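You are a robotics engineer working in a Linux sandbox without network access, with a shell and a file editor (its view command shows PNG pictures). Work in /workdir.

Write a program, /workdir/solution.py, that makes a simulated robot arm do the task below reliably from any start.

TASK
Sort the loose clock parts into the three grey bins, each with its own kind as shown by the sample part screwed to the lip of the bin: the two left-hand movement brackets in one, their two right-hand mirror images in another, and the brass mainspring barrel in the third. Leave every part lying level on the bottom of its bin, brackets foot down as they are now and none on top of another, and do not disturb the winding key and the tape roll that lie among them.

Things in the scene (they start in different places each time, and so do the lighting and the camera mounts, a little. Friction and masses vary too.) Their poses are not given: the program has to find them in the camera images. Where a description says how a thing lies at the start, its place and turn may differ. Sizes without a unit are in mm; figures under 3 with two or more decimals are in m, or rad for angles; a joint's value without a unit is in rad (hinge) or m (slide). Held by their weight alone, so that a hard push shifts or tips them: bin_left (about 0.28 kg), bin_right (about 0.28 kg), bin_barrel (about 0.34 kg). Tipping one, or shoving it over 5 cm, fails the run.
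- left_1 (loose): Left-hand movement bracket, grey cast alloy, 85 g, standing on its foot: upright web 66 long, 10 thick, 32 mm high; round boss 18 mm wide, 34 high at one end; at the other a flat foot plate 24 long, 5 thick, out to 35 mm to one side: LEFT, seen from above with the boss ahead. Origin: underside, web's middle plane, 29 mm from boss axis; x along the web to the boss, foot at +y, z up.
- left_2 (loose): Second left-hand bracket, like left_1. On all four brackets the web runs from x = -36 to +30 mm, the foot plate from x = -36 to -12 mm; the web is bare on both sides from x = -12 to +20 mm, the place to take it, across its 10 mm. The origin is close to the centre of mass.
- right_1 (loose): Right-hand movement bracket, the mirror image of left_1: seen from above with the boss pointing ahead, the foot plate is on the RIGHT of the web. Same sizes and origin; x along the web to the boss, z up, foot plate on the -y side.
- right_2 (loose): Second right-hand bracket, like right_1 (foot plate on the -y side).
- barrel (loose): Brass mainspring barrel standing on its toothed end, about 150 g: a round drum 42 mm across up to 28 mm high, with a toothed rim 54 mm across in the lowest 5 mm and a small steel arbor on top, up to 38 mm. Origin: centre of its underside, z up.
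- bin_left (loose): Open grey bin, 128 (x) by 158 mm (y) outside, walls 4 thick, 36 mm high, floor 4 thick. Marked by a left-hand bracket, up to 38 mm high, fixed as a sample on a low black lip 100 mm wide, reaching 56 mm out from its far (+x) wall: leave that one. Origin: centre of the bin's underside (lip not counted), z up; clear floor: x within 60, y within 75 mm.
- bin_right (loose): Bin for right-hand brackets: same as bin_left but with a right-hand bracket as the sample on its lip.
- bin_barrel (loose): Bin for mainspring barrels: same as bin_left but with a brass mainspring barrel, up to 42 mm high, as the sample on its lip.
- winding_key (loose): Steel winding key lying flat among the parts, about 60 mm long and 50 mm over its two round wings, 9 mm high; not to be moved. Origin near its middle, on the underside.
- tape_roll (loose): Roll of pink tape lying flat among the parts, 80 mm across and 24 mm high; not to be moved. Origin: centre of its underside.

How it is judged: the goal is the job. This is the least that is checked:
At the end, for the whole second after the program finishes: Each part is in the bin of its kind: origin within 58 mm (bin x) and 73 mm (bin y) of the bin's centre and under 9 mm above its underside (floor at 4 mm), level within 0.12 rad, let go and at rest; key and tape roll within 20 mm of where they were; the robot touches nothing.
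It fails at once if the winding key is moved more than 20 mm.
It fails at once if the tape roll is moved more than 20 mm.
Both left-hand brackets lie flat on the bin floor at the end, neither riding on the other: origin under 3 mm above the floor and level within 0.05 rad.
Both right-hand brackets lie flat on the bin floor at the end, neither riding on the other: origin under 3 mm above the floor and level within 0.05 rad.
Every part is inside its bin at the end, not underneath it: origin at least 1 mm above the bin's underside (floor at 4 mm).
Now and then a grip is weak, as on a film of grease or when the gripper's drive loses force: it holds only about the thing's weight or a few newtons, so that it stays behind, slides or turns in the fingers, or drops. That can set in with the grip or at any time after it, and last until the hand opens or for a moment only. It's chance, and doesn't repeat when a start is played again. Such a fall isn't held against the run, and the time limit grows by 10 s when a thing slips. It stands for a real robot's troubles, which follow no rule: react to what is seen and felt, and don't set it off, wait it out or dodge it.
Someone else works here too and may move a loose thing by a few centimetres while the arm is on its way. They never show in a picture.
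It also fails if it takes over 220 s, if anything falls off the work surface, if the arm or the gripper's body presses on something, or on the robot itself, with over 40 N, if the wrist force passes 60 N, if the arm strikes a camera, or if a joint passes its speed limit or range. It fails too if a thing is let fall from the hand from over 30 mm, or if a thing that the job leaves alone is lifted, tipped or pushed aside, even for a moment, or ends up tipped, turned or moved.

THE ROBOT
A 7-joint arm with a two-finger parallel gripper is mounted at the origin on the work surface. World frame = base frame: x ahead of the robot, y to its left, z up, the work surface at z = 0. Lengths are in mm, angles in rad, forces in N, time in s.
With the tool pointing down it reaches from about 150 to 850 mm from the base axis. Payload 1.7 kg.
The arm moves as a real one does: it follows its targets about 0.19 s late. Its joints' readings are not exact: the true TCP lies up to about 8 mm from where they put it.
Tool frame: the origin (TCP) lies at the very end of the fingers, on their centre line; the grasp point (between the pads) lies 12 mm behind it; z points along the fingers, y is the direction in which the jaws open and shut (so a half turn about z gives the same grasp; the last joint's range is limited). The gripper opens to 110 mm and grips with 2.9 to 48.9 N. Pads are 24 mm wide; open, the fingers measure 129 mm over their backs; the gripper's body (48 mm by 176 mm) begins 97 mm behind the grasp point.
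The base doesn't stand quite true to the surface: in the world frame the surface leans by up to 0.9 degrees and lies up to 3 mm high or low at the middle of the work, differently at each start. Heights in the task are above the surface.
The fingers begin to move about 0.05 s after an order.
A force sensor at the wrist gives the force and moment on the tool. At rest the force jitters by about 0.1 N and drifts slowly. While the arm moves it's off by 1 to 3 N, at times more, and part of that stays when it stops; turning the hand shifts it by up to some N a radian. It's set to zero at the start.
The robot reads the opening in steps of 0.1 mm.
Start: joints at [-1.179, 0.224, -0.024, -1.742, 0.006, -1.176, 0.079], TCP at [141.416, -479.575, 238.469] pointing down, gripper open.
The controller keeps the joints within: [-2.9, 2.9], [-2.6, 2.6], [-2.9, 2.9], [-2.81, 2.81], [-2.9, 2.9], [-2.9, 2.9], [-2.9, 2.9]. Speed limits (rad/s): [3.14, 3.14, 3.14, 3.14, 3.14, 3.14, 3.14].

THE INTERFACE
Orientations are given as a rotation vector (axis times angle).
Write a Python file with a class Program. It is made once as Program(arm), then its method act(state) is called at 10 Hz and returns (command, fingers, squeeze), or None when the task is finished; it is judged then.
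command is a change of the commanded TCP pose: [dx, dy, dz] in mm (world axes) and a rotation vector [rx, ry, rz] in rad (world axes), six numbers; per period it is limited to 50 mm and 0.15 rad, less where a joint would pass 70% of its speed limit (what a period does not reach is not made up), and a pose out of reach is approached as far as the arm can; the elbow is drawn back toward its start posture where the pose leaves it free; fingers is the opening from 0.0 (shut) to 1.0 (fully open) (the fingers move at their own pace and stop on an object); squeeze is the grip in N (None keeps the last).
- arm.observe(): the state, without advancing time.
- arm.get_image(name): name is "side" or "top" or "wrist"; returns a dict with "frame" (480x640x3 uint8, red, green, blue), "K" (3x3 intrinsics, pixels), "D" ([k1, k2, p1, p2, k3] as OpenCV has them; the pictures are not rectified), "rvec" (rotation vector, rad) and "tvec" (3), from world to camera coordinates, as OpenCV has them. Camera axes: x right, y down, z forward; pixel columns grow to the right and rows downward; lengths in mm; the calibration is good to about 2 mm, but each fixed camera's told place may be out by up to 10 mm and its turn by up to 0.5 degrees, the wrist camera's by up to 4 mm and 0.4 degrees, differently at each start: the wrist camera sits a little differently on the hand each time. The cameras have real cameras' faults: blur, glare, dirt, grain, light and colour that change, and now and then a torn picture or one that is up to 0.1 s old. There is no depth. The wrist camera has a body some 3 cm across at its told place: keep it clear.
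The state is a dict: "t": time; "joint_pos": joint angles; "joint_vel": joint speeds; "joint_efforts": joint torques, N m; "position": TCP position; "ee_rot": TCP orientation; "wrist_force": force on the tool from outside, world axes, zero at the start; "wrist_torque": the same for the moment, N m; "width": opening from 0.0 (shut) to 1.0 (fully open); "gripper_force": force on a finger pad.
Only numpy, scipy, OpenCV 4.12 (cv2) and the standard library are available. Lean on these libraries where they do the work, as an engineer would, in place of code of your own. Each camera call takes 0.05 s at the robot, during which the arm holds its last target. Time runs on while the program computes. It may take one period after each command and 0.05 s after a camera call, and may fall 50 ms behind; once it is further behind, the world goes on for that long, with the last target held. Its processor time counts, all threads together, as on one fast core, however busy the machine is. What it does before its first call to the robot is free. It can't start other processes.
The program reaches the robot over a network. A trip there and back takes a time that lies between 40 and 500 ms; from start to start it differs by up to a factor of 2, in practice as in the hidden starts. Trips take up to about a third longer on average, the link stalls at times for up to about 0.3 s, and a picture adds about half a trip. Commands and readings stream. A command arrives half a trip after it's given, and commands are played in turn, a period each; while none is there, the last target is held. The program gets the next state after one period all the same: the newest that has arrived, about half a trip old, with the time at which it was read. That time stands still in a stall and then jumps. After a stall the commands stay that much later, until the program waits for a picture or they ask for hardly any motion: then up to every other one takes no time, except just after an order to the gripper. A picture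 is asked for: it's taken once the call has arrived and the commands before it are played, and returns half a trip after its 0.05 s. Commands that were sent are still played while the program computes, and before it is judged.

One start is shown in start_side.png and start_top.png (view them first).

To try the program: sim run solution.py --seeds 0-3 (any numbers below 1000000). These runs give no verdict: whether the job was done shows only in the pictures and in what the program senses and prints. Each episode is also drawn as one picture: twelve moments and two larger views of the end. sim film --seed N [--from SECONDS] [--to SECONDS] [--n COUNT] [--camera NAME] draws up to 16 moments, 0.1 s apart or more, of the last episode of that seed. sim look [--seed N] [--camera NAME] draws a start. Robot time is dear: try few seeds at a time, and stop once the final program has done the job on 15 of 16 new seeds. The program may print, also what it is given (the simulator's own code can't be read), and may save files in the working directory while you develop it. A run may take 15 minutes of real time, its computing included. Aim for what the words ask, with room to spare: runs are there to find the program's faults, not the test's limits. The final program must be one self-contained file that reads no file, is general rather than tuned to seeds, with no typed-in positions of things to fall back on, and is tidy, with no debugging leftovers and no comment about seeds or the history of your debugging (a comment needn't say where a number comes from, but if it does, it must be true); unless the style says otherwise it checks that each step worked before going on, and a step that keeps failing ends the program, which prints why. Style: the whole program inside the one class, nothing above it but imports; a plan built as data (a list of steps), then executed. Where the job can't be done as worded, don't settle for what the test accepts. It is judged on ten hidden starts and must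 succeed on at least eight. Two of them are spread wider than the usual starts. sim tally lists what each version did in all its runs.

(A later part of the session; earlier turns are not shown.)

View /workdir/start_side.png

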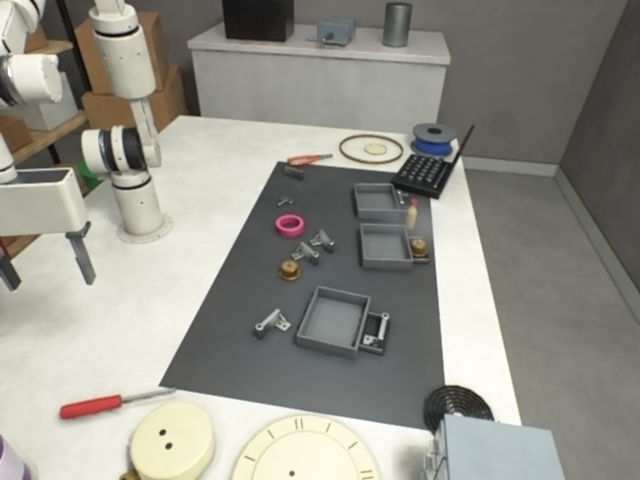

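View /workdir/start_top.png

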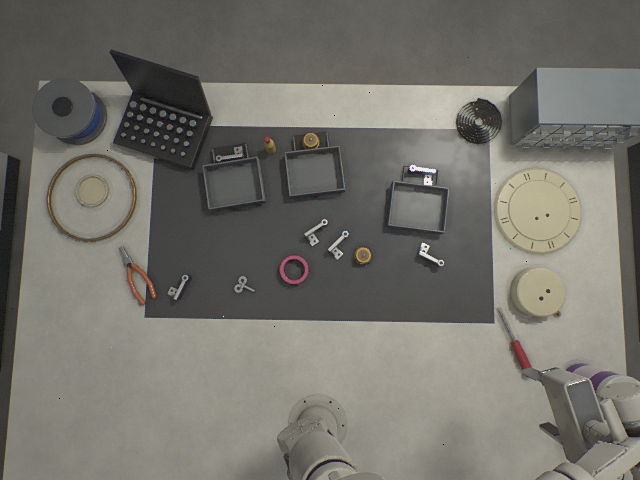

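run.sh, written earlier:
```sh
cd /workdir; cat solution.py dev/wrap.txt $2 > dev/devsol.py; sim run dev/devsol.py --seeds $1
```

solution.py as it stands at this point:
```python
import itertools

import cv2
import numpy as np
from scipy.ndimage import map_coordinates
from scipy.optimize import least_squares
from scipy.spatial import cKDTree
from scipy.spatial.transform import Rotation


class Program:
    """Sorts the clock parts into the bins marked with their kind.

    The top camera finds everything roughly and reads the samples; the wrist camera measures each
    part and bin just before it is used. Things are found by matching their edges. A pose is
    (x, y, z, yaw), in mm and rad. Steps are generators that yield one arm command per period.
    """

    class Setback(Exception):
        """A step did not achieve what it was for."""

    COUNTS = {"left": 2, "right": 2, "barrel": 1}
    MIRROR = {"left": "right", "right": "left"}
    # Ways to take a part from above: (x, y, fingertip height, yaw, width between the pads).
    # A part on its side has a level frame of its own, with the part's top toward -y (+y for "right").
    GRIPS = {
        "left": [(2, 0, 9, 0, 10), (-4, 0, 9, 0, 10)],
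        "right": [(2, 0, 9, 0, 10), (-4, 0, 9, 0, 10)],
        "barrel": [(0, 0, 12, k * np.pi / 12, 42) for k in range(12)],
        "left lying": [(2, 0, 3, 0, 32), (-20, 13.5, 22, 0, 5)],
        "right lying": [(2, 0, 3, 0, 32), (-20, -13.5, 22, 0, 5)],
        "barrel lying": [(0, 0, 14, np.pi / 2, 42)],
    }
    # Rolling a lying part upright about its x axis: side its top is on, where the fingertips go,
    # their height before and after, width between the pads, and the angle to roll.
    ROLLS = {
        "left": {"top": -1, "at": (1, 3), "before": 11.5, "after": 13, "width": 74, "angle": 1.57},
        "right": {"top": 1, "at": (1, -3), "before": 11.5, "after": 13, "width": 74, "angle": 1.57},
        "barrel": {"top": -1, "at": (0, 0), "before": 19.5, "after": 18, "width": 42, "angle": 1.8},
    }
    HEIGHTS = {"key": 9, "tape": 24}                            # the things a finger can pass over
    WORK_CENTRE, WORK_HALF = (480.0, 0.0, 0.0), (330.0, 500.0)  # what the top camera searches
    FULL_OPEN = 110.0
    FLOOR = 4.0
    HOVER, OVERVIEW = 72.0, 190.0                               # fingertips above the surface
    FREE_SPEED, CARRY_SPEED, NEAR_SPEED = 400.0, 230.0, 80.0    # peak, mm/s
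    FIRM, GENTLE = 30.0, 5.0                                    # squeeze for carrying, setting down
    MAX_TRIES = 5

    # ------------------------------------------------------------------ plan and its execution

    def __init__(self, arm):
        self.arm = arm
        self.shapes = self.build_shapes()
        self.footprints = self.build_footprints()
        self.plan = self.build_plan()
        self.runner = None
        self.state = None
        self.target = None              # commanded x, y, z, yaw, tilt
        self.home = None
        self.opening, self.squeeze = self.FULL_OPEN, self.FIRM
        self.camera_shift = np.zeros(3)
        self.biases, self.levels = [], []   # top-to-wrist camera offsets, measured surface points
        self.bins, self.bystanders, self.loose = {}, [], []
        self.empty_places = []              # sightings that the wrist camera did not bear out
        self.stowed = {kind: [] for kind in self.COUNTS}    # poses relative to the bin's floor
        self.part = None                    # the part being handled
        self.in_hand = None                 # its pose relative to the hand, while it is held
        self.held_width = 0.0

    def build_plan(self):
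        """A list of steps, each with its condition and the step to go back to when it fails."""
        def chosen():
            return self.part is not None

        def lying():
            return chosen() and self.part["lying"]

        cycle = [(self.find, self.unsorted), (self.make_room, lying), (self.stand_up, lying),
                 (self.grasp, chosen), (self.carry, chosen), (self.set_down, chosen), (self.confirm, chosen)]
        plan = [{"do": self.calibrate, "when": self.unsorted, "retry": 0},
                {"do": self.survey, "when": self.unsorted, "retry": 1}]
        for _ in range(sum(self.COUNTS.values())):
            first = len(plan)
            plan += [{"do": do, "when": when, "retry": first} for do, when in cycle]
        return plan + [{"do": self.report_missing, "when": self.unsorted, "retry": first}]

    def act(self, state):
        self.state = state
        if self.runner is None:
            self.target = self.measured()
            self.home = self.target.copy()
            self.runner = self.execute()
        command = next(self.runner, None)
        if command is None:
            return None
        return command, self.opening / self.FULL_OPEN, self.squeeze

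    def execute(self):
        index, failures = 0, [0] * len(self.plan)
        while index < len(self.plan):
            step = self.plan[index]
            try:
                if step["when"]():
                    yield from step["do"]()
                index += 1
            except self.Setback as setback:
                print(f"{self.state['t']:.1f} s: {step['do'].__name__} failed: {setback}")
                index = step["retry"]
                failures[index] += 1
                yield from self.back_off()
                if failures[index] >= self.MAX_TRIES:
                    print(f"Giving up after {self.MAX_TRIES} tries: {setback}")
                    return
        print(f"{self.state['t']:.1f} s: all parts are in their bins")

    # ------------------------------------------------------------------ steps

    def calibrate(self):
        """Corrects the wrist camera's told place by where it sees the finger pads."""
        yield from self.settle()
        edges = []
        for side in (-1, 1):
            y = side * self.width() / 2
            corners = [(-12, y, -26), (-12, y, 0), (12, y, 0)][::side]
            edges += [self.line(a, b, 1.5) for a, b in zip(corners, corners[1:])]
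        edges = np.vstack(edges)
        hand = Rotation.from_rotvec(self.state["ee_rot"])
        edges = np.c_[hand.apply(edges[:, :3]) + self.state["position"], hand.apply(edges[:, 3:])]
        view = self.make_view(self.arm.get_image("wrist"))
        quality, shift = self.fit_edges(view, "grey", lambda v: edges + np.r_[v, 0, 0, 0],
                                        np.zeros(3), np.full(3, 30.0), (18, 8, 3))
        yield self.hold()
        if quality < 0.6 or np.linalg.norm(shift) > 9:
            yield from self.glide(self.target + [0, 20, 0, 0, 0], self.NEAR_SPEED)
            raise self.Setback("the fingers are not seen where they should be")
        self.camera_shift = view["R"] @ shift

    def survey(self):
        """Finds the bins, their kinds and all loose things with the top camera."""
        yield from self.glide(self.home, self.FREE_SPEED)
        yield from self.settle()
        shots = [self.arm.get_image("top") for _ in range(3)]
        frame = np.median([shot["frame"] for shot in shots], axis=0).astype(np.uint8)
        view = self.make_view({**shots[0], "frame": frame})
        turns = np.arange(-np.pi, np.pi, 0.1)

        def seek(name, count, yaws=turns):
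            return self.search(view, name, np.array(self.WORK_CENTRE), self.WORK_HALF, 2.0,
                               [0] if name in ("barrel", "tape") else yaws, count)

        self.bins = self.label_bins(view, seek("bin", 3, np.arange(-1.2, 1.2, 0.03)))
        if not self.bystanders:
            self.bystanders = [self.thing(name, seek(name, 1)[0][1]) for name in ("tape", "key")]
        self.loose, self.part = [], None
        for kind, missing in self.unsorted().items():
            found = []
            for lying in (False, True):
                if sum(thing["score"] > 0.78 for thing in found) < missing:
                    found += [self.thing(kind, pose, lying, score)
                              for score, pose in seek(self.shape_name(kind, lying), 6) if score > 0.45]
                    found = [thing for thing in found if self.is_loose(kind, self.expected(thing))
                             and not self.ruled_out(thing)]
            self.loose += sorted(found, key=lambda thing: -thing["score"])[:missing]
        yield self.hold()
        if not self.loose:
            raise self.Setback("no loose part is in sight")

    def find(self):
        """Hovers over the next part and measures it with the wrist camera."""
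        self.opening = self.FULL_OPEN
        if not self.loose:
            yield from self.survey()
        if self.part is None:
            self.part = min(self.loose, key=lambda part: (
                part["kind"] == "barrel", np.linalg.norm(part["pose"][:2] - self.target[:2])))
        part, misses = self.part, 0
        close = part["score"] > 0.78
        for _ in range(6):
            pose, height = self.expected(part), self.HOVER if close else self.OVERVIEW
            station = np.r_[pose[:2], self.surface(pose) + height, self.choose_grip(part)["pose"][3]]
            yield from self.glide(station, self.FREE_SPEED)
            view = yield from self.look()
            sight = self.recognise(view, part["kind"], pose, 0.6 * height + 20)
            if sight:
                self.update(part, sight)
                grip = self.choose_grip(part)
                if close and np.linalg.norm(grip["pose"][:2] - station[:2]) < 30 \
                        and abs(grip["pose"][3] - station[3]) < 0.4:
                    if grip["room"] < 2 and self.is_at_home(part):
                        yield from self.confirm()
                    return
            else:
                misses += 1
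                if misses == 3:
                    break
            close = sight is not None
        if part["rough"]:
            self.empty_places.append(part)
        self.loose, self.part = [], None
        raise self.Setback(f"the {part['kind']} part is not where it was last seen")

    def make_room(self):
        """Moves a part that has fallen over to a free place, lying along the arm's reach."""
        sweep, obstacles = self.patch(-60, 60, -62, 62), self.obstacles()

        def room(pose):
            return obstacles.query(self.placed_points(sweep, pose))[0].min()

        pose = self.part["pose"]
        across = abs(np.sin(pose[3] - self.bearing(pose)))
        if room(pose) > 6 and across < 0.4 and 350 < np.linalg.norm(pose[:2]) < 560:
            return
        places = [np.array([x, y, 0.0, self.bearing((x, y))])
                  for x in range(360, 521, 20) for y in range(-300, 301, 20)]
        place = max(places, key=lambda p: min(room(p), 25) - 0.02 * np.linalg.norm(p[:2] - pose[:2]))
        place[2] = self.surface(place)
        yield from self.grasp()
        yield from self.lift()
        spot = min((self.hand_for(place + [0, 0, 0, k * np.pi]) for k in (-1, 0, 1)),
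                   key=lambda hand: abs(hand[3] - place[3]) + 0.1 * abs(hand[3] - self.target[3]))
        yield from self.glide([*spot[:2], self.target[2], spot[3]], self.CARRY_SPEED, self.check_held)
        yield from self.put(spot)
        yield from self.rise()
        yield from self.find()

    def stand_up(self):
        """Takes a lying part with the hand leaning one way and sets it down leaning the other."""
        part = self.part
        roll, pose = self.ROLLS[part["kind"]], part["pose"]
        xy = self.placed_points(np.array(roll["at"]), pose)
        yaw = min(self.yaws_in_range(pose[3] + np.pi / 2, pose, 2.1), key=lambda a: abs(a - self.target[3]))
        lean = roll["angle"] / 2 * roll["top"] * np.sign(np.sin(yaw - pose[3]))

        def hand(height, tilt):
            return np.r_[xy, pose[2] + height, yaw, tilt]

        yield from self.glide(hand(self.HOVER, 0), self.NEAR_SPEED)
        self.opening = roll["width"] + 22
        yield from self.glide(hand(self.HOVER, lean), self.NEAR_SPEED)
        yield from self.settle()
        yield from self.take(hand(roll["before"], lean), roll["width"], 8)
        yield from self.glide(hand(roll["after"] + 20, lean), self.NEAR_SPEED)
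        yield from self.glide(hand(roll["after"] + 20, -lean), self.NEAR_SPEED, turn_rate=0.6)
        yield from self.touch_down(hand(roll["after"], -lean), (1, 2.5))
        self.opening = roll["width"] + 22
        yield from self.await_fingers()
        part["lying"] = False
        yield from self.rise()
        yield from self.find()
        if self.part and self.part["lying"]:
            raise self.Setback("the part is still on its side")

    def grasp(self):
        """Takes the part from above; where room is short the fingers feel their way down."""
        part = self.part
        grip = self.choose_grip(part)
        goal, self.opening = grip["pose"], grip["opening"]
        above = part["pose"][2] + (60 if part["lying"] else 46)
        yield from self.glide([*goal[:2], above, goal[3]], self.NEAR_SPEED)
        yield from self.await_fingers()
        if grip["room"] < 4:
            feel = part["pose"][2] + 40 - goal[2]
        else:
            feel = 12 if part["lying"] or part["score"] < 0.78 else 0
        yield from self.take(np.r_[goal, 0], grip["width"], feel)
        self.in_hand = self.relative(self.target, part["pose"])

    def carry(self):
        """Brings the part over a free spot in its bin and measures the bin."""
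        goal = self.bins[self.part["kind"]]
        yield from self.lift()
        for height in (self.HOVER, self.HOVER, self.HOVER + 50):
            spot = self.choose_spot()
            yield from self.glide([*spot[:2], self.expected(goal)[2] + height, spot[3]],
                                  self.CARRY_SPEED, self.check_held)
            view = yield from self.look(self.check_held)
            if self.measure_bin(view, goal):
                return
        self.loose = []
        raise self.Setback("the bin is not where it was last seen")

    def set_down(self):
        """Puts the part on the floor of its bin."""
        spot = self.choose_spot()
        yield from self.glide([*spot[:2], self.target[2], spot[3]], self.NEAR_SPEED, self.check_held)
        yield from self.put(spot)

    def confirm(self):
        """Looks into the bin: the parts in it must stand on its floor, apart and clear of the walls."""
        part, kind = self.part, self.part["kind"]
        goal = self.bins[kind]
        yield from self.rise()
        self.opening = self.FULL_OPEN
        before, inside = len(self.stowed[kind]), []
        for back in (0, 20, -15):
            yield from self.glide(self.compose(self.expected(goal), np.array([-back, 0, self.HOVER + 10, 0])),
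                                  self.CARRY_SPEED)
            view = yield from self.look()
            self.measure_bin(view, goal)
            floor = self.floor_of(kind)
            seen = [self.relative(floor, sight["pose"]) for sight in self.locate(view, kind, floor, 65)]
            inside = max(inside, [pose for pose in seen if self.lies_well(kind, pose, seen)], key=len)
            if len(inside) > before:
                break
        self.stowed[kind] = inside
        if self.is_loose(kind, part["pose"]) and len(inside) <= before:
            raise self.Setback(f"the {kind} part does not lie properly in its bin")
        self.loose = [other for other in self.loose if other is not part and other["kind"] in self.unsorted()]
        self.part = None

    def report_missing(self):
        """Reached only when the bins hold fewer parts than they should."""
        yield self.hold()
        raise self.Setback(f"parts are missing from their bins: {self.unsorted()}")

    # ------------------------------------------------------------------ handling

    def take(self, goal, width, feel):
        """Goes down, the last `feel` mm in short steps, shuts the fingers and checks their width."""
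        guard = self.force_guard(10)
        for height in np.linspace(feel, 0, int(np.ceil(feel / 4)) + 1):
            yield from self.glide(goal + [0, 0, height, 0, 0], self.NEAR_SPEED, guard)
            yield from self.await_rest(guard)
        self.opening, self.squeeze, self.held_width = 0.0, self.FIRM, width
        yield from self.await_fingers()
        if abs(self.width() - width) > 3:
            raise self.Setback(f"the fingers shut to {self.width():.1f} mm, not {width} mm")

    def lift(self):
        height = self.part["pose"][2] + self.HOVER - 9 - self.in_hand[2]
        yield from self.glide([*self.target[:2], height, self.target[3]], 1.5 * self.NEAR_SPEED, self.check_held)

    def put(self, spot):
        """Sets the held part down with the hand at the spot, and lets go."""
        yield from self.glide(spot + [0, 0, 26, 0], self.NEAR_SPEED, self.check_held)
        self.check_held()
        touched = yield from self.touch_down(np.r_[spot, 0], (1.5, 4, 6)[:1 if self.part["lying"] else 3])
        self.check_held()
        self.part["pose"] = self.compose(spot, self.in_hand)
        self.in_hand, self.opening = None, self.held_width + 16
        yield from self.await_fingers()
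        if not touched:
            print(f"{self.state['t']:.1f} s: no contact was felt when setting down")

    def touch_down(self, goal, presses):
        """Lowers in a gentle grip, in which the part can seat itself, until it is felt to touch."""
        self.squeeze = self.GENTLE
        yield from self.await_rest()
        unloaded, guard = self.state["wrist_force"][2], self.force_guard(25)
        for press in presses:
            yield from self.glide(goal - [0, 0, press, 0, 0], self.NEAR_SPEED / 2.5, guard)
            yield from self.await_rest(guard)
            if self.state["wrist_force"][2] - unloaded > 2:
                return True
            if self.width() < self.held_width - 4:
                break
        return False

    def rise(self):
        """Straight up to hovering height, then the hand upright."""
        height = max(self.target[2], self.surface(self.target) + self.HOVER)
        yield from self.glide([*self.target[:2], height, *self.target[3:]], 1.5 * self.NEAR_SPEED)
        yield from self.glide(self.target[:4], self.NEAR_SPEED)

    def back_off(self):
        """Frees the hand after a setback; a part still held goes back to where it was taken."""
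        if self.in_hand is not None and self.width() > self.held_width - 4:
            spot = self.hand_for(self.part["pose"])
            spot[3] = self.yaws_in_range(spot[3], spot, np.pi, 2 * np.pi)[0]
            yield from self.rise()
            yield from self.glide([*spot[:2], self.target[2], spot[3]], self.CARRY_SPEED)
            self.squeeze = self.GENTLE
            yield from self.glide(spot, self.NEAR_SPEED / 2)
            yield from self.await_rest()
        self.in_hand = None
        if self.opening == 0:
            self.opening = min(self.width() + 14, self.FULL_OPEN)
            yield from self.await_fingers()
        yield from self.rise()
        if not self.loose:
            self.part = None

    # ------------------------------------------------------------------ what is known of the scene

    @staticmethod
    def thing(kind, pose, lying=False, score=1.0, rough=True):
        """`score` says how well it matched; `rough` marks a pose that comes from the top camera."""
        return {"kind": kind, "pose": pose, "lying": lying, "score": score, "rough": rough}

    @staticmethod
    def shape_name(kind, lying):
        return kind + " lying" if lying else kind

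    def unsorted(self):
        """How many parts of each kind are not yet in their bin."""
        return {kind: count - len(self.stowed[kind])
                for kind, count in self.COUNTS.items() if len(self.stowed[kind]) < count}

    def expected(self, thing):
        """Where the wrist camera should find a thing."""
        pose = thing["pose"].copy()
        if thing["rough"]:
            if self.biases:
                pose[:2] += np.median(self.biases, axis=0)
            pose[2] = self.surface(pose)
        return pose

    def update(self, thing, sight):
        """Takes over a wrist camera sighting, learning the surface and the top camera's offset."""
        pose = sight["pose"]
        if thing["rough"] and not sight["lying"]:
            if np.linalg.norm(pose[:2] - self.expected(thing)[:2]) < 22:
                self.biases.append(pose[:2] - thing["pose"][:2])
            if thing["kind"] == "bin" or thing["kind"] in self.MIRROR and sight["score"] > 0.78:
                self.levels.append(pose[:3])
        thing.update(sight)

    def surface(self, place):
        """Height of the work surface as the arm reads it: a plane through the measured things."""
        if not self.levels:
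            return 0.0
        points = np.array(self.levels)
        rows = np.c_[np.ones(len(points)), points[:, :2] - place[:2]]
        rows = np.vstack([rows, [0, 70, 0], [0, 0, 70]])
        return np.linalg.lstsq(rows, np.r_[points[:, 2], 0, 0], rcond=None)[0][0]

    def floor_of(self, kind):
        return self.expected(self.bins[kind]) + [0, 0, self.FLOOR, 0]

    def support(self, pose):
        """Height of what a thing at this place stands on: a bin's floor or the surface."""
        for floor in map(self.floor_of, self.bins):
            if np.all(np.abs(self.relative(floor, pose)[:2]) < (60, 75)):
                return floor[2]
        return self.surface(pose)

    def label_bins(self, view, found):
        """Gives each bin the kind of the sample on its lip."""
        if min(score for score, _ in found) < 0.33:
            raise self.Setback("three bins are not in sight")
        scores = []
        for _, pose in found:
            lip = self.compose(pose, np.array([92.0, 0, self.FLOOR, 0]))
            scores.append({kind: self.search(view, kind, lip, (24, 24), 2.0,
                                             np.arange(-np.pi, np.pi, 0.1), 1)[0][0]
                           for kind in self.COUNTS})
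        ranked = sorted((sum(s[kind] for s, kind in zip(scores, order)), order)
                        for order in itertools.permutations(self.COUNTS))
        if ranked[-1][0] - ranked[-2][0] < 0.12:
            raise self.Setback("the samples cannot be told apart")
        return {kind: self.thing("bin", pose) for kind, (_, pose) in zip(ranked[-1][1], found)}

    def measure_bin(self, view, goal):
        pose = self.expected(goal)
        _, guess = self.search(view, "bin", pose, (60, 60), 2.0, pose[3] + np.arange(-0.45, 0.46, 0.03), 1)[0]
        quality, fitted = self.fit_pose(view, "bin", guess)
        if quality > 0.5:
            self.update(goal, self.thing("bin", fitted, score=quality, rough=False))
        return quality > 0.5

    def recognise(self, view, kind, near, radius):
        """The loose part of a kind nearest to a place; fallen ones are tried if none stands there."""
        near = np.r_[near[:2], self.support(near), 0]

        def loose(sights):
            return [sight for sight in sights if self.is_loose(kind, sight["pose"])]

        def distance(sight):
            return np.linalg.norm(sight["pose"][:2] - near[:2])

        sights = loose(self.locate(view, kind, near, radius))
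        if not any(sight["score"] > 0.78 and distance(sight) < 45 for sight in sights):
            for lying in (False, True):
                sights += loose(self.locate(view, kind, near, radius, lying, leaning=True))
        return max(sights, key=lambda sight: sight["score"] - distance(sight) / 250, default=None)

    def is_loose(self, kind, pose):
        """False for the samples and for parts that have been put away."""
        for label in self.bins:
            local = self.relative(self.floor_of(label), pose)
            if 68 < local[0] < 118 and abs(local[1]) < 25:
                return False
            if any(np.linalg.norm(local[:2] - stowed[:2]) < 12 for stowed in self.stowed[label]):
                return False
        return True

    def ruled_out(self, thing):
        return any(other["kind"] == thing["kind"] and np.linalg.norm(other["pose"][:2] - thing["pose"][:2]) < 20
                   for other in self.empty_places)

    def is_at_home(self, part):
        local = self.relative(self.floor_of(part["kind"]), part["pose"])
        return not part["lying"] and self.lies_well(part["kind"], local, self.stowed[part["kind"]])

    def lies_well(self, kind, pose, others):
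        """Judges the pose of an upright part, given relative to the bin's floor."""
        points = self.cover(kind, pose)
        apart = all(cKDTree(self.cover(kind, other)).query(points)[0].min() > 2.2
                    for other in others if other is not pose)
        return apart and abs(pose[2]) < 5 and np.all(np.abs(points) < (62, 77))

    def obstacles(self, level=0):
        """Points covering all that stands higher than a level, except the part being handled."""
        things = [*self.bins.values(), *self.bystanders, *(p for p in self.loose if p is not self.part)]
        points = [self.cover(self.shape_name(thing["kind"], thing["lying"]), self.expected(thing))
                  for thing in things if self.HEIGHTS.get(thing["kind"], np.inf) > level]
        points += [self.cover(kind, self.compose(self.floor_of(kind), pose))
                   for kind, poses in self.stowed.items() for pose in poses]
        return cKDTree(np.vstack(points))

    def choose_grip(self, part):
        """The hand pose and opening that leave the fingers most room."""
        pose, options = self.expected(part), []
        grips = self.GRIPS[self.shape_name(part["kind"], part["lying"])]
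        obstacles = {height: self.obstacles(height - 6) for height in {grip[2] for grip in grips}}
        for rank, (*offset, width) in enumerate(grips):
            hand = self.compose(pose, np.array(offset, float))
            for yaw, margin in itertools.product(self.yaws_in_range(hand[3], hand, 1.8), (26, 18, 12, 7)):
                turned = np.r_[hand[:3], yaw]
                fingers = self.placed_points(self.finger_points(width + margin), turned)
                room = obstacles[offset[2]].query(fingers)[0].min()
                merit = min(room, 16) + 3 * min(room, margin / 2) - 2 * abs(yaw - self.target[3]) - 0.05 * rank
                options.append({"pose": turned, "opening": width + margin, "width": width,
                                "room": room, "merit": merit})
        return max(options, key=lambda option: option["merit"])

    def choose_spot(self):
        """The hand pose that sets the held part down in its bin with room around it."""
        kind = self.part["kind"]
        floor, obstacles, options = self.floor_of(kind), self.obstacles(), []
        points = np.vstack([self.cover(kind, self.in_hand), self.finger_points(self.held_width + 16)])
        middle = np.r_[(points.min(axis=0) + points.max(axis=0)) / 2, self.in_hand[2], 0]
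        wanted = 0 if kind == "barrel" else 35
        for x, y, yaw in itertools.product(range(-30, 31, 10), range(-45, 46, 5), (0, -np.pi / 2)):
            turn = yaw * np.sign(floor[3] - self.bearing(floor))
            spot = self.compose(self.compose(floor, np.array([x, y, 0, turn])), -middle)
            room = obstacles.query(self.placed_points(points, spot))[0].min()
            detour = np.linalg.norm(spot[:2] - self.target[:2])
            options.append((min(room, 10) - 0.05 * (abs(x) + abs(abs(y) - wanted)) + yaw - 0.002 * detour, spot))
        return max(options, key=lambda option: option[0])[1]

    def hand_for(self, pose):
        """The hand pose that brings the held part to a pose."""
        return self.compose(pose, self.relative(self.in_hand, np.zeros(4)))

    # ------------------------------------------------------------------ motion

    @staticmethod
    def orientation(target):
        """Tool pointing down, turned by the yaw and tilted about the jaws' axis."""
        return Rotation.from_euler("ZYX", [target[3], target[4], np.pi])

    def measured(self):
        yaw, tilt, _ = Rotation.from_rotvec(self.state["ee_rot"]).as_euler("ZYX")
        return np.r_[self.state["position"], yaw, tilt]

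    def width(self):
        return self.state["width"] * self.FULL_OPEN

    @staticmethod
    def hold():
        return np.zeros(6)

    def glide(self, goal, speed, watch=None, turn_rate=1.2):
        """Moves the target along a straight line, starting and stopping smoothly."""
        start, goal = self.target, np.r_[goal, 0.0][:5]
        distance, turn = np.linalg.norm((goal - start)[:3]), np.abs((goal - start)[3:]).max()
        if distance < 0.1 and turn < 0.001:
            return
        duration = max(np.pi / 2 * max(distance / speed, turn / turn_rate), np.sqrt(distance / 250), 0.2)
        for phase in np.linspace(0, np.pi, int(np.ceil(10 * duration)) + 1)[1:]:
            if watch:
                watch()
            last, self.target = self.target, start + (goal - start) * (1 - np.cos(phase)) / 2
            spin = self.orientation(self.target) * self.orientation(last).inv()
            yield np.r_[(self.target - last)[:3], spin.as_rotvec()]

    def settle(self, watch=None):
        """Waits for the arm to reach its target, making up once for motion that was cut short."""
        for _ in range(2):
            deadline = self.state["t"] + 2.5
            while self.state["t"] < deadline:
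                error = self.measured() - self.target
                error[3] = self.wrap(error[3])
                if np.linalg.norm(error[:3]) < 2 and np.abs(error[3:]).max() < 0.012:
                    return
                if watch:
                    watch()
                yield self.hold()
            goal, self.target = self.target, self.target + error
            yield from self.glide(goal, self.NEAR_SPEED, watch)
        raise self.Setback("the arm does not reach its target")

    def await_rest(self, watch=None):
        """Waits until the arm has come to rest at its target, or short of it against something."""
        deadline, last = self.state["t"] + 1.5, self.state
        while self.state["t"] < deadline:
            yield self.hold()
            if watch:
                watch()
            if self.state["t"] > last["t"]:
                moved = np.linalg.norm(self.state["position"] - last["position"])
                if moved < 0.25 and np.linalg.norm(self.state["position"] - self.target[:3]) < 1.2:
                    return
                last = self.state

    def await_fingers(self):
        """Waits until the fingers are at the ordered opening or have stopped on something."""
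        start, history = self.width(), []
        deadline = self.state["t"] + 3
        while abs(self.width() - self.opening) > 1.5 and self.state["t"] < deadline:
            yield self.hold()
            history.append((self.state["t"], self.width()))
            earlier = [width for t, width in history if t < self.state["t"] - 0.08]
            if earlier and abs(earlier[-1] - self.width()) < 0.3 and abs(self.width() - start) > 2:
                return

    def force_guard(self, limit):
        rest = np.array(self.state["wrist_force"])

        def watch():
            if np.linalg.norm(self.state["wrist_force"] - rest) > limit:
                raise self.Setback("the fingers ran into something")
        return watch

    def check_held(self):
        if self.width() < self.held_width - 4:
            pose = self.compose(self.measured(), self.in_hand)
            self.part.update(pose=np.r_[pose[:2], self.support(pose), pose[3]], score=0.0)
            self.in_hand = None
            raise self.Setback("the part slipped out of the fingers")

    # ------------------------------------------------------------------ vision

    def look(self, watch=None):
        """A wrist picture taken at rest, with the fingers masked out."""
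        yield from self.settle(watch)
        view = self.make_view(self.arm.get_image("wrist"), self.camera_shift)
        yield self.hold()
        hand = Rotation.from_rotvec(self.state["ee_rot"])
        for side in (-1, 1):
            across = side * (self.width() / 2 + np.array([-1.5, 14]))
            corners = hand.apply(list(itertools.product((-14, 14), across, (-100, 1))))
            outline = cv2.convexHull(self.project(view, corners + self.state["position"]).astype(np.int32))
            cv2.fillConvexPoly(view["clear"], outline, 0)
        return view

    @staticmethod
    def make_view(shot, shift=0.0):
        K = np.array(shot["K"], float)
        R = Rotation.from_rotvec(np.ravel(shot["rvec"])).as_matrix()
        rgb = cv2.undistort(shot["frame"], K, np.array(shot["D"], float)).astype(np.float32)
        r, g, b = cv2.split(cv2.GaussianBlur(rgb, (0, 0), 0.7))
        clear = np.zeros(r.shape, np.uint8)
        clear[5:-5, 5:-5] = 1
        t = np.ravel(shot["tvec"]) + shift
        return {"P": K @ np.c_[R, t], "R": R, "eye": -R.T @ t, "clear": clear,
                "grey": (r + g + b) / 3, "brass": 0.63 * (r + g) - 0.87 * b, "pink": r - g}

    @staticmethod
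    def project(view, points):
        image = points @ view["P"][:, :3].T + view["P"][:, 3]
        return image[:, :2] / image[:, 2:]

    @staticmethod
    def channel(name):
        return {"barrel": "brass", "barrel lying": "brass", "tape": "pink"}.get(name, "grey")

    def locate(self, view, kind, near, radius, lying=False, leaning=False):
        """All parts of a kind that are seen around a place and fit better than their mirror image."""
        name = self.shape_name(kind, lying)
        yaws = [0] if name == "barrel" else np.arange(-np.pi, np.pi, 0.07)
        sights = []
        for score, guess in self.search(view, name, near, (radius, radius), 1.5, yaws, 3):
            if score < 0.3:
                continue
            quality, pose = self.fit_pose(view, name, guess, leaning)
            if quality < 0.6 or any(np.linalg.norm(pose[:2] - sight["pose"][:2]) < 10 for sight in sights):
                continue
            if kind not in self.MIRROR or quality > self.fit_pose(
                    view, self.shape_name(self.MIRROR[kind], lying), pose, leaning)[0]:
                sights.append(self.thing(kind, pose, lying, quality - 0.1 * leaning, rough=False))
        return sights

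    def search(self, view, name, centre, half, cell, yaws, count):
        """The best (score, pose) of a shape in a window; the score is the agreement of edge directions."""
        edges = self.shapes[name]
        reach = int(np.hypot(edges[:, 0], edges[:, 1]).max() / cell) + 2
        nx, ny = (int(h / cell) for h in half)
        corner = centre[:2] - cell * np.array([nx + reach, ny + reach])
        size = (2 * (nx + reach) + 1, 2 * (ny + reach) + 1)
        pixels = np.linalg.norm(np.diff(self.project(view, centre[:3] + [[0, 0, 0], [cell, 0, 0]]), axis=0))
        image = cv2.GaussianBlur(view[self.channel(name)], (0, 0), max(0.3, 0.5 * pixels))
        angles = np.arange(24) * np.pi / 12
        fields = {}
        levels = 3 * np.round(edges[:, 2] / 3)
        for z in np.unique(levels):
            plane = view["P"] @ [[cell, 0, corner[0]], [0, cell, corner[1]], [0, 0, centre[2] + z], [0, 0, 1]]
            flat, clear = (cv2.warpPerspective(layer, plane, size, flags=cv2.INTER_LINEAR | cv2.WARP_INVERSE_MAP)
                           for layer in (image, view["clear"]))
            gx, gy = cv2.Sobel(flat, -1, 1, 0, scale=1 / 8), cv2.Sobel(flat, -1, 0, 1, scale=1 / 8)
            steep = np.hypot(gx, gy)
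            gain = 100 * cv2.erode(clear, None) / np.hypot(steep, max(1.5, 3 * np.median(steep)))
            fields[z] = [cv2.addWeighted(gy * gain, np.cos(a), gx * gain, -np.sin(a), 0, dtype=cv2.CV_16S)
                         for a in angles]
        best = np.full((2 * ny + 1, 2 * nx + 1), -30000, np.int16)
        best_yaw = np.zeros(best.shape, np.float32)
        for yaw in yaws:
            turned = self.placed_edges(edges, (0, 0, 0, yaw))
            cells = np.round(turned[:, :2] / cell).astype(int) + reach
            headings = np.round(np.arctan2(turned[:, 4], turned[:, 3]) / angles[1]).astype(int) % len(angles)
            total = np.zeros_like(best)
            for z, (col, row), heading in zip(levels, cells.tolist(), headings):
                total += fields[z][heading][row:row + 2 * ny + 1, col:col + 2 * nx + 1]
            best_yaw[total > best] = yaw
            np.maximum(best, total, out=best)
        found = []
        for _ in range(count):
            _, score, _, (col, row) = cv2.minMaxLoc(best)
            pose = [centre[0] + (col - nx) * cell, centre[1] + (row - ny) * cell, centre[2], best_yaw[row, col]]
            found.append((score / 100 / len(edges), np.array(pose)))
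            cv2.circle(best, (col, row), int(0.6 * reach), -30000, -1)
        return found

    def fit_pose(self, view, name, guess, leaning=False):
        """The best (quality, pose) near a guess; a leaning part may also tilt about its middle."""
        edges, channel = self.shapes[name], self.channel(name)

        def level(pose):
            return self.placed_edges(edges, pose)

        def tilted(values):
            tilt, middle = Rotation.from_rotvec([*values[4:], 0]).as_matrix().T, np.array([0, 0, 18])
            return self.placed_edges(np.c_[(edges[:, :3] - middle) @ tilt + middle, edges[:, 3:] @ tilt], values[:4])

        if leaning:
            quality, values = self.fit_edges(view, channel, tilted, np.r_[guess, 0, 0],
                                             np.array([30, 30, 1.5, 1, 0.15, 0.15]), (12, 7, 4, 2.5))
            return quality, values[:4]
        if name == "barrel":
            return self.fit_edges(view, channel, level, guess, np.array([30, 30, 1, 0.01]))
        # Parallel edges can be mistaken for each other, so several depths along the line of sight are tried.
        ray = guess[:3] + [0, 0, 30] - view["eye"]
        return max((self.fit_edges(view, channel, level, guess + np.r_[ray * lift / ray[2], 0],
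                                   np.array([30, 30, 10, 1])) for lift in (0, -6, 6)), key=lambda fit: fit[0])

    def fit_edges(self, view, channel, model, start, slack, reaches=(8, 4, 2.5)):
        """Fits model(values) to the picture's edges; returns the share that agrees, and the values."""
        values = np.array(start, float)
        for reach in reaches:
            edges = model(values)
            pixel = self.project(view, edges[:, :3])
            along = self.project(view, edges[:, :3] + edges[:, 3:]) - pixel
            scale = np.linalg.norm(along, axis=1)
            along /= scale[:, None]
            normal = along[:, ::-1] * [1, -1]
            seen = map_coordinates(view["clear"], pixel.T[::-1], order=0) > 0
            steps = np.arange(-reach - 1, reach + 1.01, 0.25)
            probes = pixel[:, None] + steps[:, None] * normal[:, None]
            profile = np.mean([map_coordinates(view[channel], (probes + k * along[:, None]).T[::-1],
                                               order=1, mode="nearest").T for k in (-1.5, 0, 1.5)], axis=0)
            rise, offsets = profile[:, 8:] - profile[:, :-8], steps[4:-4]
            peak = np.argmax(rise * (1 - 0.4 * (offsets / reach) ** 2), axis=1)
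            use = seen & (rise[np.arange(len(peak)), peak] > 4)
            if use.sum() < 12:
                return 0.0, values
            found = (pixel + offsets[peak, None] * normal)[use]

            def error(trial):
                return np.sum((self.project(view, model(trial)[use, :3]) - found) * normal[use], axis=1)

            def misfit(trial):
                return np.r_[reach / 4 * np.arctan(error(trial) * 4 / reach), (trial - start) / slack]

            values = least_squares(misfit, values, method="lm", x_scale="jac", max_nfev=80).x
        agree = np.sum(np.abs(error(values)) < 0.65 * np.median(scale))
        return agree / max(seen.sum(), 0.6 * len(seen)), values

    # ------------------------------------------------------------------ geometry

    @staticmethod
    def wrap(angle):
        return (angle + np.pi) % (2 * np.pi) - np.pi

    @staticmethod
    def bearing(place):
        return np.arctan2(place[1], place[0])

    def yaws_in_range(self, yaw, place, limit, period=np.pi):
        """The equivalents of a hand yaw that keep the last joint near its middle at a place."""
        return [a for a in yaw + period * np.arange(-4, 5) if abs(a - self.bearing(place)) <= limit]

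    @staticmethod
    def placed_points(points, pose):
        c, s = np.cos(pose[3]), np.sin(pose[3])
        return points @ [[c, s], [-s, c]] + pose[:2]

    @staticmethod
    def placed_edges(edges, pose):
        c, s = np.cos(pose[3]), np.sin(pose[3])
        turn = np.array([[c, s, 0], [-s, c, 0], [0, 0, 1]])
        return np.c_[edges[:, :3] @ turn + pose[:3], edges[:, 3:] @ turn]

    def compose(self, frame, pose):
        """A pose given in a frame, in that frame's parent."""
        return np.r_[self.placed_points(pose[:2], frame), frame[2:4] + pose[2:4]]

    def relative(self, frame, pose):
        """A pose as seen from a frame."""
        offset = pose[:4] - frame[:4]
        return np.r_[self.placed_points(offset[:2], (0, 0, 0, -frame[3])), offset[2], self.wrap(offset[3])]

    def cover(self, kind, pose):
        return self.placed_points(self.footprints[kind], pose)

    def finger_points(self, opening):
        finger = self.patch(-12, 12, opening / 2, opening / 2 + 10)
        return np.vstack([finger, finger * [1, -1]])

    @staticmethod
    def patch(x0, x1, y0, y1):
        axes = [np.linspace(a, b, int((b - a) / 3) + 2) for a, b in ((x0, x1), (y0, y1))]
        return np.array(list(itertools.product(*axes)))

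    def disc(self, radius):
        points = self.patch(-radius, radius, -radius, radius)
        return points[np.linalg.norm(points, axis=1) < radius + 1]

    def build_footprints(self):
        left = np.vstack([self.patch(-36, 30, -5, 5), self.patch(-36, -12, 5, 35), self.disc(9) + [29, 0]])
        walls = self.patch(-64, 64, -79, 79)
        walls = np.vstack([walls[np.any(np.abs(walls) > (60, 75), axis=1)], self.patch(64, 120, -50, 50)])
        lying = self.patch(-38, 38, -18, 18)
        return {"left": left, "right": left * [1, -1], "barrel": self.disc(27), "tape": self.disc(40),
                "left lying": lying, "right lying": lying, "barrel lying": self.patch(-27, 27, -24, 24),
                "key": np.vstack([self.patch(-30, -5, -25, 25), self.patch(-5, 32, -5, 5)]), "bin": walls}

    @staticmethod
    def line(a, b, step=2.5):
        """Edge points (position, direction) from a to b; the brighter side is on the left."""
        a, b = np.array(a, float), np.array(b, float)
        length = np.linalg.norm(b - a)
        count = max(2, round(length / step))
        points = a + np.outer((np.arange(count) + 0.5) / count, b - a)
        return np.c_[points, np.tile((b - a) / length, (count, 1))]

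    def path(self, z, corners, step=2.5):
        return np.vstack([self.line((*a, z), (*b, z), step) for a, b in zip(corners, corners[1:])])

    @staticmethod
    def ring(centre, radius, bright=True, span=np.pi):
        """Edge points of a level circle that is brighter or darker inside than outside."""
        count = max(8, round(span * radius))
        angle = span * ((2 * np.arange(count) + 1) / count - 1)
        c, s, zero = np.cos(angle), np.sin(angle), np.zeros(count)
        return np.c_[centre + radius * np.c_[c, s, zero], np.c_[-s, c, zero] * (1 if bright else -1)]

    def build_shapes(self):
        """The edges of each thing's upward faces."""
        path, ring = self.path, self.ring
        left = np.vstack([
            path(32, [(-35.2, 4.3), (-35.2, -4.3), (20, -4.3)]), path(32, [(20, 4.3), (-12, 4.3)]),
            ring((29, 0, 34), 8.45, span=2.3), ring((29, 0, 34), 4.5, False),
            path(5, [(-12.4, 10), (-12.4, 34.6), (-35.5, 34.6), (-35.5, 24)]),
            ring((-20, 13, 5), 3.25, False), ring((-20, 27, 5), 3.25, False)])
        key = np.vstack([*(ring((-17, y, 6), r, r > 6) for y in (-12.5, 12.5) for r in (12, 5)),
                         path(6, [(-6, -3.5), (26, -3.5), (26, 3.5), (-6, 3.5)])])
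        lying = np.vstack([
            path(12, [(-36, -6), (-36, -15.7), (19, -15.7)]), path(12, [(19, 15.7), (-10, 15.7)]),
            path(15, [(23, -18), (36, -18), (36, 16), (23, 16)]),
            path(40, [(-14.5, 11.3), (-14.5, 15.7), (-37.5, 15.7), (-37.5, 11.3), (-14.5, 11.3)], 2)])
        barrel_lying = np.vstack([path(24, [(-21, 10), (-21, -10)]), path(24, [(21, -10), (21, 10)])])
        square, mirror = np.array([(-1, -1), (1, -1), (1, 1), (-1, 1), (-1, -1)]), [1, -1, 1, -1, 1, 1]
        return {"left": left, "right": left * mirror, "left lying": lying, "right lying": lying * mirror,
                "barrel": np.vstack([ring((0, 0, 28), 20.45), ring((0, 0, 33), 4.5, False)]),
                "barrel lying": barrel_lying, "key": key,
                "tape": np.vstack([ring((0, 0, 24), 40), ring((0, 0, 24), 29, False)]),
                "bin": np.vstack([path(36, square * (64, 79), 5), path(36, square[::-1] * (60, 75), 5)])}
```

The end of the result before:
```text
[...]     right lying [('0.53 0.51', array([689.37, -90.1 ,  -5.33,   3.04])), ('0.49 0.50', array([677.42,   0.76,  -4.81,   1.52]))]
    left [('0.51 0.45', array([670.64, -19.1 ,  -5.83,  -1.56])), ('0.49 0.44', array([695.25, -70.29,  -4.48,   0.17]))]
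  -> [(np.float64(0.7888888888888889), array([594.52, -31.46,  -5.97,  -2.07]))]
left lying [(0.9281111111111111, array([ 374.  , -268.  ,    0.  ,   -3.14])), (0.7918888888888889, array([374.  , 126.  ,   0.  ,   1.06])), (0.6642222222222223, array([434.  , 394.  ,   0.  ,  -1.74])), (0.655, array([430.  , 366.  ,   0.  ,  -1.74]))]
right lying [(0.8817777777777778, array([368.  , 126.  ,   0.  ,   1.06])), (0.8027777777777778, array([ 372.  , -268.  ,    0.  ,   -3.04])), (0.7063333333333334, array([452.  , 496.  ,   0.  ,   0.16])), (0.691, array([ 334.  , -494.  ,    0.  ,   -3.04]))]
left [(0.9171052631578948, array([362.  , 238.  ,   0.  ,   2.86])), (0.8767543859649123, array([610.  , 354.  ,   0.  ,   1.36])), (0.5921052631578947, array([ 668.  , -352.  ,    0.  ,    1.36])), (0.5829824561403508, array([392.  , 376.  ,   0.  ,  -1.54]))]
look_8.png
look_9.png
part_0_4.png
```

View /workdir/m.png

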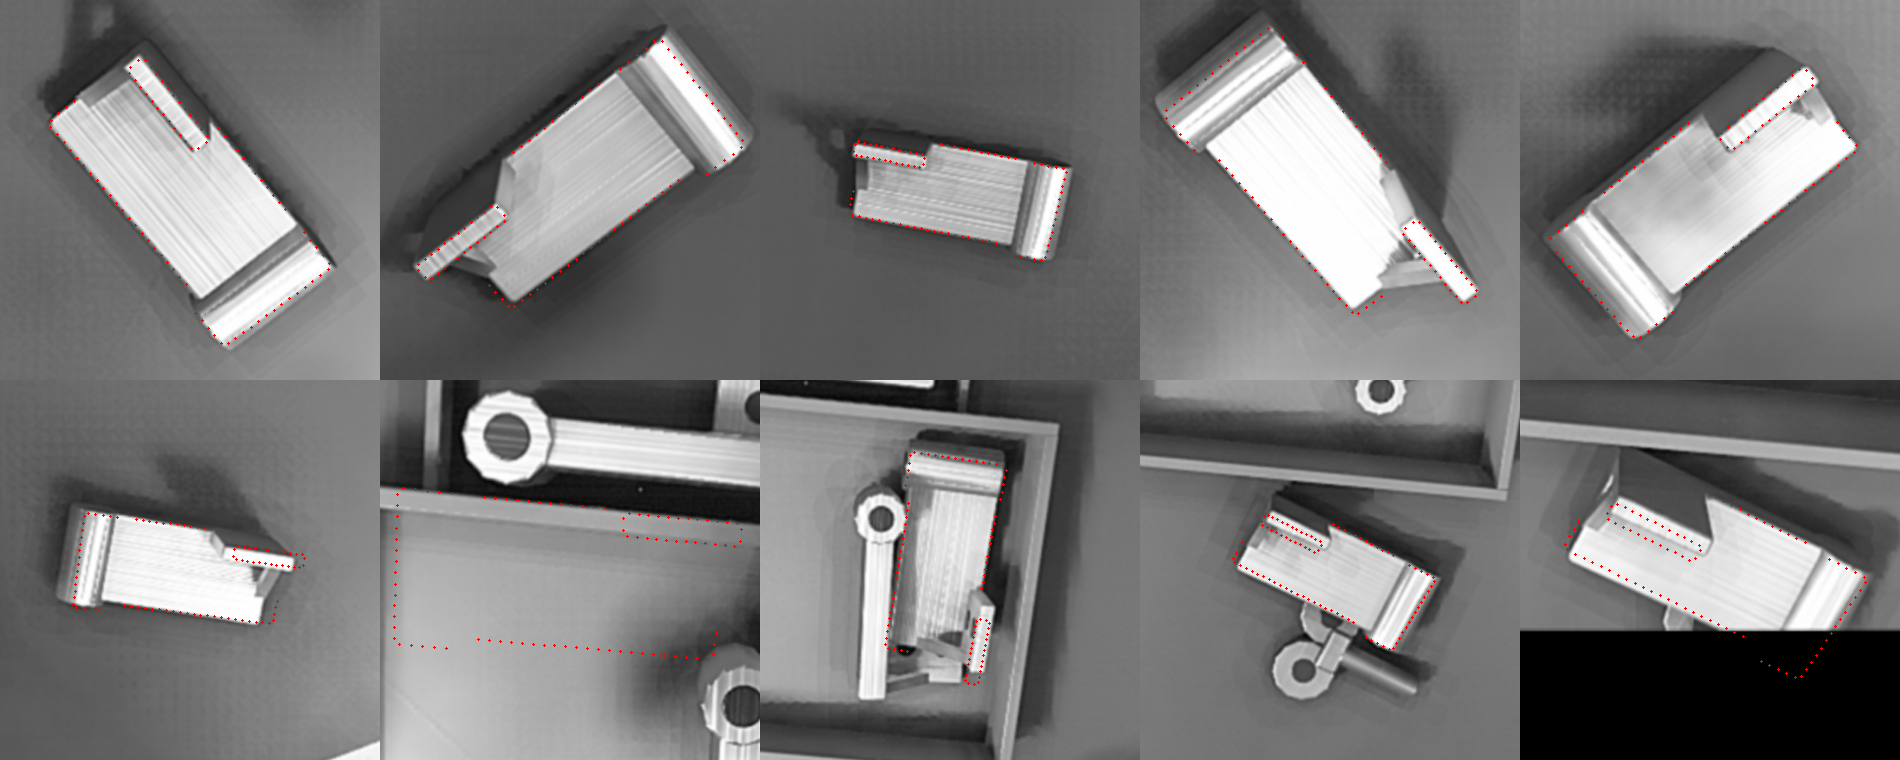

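```bash
cd /workdir; python3 - <<'E'
import pickle,glob,numpy as np
for f in sorted(glob.glob('dev/data/r*.pkl')):
    L=pickle.load(open(f,'rb'))['log']; print(f)
    i=0
    while i<len(L):
        if L[i][2]==0 and L[i][3]==30 and L[i][0]['gripper_force']>1:
            j=i
            while j<len(L) and L[j][2]==0 and L[j][3]==30: j+=1
            g=np.array([l[0]['gripper_force'] for l in L[i:j]]); w=np.array([l[0]['width']*110 for l in L[i:j]])
            if np.median(g)<28 or g[2:].min()<25: print('  %.1f'%L[i][0]['t'],g[:8].round(1),g[8::6].round(1),w[[0,3,-1]].round(1))
            else: print('  ok',end='')
            i=j
        else: i+=1
    print()
E
```

View /workdir/pics/part_0_4.png

```text
dev/data/r1495696.pkl
  7.6 [30.  30.  14.4 11.4 11.4 11.4 11.4 11.4] [11.4 11.4 11.4 11.4 11.4 11.4 11.4 11.4] [9.8 9.9 9.9]
  ok  ok  ok  ok
dev/data/r1508125.pkl
  ok  ok  47.1 [30.1 14.3 11.3 11.3 11.3 11.3 11.3 11.3] [11.3 11.3 11.3 11.3 11.3 11.3 11.3] [9.8 9.9 9.9]
  ok  ok
dev/data/r1508126.pkl
  ok  29.9 [30.  22.5 11.3 11.2 11.2 11.2 11.2 11.2] [11.2 11.2 11.2 11.2 11.2 11.2 11.2] [9.8 9.9 9.9]
  ok  ok  ok
dev/data/r1508134.pkl
  ok  ok  ok  ok  ok
dev/data/r1519416.pkl
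  ok  23.9 [30.  30.  30.  18.1 17.6 17.6 17.6 17.6] [17.6 17.6 17.6 17.6 17.6 17.6] [9.8 9.9 9.9]
  ok  ok  ok
dev/data/r85fadf.pkl
  ok  ok  ok  ok  82.8 [30.  30.  10.   9.3  9.3  9.3  9.3  9.1] [0. 0. 0. 0. 0. 0. 0. 0.] [41.1 41.5  0.4]

dev/data/rfd4548.pkl
  7.9 [29.9 29.9 29.9 29.9 29.9 29.9 29.9 29.9] [29.9 29.9 29.9 30.  30.  30.  30. ] [ 9.8  9.8 13. ]
  ok  33.9 [30. 30. 30. 30. 30. 30. 30. 30.] [30. 30. 30.] [ 9.8  9.8 13. ]
  50.7 [29.9 29.9 29.9 29.9 29.9 29.9 29.9 29.9] [29.9 29.9 29.9 29.9] [ 9.8  9.8 13. ]
  ok  76.2 [30. 30. 30. 30. 30. 30. 30. 30.] [30. 30. 30.  0.] [ 9.8  9.8 10.4]
```

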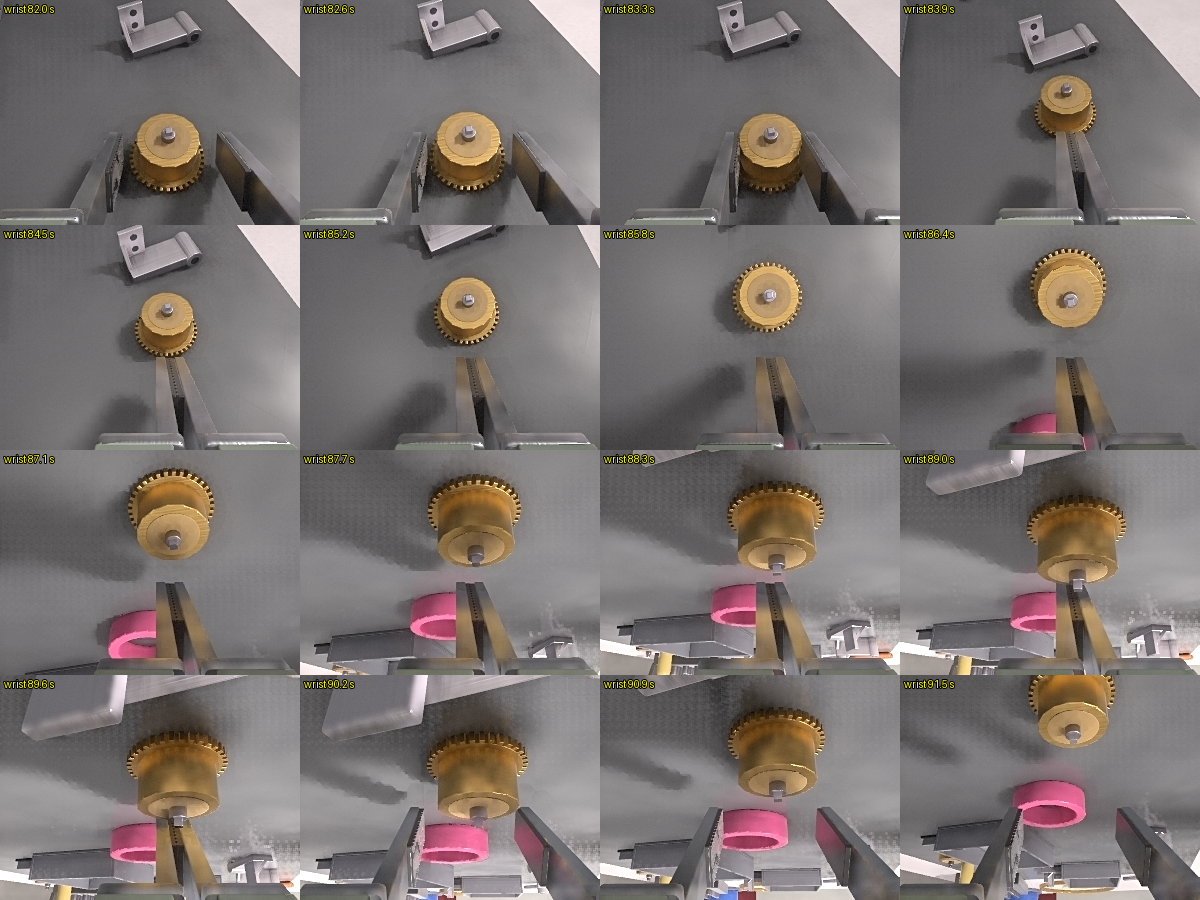

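```bash
cd /workdir; cat > dev/ed.py <<'E'
s=open('/workdir/solution.py').read()
def between(a,b,new):
    global s
    i=s.index(a); j=s.index(b,i); s=s[:i]+new+s[j:]
def rep(a,b):
    global s
    assert a in s,a
    s=s.replace(a,b)
def save(): open('/workdir/solution.py','w').write(s)
E
python3 - <<'E'
exec(open('/workdir/dev/ed.py').read())
between("            yield from self.rise()\n            yield from self.glide([*spot[:2], self.target[2], spot[3]], self.CARRY_SPEED)","        self.in_hand = None\n        if self.opening",'''            try:
                if np.linalg.norm(spot[:2] - self.target[:2]) > 3:
                    yield from self.rise()
                    yield from self.glide([*spot[:2], self.target[2], spot[3]], self.CARRY_SPEED, self.check_held)
                yield from self.put(spot)
            except self.Setback as setback:
                print(f"{self.state['t']:.1f} s: putting the part back failed: {setback}")
''')
rep('''spot + [0, 0, 26, 0], self.NEAR_SPEED, self.check_held)
        self.check_held()
''','''spot + [0, 0, 22, 0], self.NEAR_SPEED, self.check_held)
''')
rep("1.5 * self.NEAR_SPEED, self.check_held)","1.5 * self.NEAR_SPEED, self.check_grip)")
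rep('''                                  self.CARRY_SPEED, self.check_held)
            view''','''                                  self.CARRY_SPEED, self.check_grip)
            view''')
rep('''        yield from self.glide([*spot[:2], self.target[2], spot[3]], self.CARRY_SPEED, self.check_held)
        yield from self.put(spot)
        yield from self.rise()''','''        yield from self.glide([*spot[:2], self.target[2], spot[3]], self.CARRY_SPEED, self.check_grip)
        yield from self.put(spot)
        yield from self.rise()''')
rep('''    # ------------------------------------------------------------------ vision''','''    def check_grip(self):
        """A grip that feels weak is not worth carrying on with while the part's old place is near."""
        self.check_held()
        near = np.linalg.norm(self.target[:2] - self.part["pose"][:2]) < 60
        if near and 0.5 < self.state["gripper_force"] < 0.6 * self.FIRM:
            raise self.Setback(f"the grip is only {self.state['gripper_force']:.0f} N")

    # ------------------------------------------------------------------ vision''')
rep('''        yield from self.glide(hand(roll["after"] + 20, -lean), self.NEAR_SPEED, turn_rate=0.6)
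        yield from self.touch_down(hand(roll["after"], -lean), (1, 2.5))
''','''        yield from self.await_rest(self.check_held)
        yield from self.glide(hand(roll["after"] + 20, -lean), self.NEAR_SPEED, self.check_held, turn_rate=0.7)
        yield from self.glide(hand(roll["after"] + 8, -lean), self.NEAR_SPEED, self.check_held)
        yield from self.touch_down(hand(roll["after"], -lean), (1, 2.5))
''')
rep('''            pose = self.compose(self.measured(), self.in_hand)
''','''            pose = self.part["pose"] if self.in_hand is None else self.compose(self.measured(), self.in_hand)
''')
rep("if quality < 0.6 or any(","if quality < (0.75 if lying else 0.6) or any(")
rep("path(15, [(23, -18), (36, -18), (36, 16), (23, 16)]),","path(16, [(24, -17.7), (34, -17.7)]), path(12, [(37.3, -17), (37.3, 15)]), path(16, [(34, 15.7), (24, 15.7)]),")
save()
E
(cat dev/tip.txt; echo "Program.KINDS=('left','right')") > dev/tip1.txt
(cat dev/tip0.txt; cat <<'E'
_s=Program.survey
def survey(s):
    yield from _s(s); s.loose=[p for p in s.loose if p['kind']=='barrel']
Program.survey=survey
E
) > dev/tip2.txt
bash dev/run.sh 6 dev/tip1.txt;  bash dev/run.sh 4 dev/tip2.txt
```

```text
seed 6: stopped at 220.01 s: out of time (220.01 s, 16.75 s of it while the program computed)
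  peaks (forces smoothed over 0.04 s; joint_speed as a share of its limit): {'wrist_N': 18.7, 'joint_speed': 0.55}
  printed:
    tag re8e655
    33.5 TIPPED left [ 380.   -280.      0.66    0.06] -1.5058230621852102
    39.2 s: find_and_tip failed: the left part is not where it was last seen
    60.8 s: no contact was felt when setting down
    76.0 s: make_room failed: the left part is not where it was last seen
    87.6 s: find_and_tip failed: the left part is not where it was last seen
    170.3 TIPPED right [ 380.   -280.     -0.02    0.06] -1.5058230621852102
    188.4 s: no contact was felt when setting down
    198.8 s: stand_up failed: the fingers ran into something
    212.1 s: stand_up failed: the fingers ran into something
seed 6 drawn, picture: /workdir/pics/film_10_6.png
1 run
seed 4: ran (32.54 s, 0.87 s of it while the program computed)
  peaks (forces smoothed over 0.04 s; joint_speed as a share of its limit): {'wrist_N': 9.77, 'joint_speed': 0.44}
  printed:
    tag r360dda
    20.3 TIPPED barrel [ 421.78 -147.11   -0.2    -0.34] -1.9063816421027795
    30.8 s: all parts are in their bins
    {'left': [0, 0], 'right': [0, 0], 'barrel': [0, 0]}
seed 4 drawn, picture: /workdir/pics/film_11_4.png
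1 run
```

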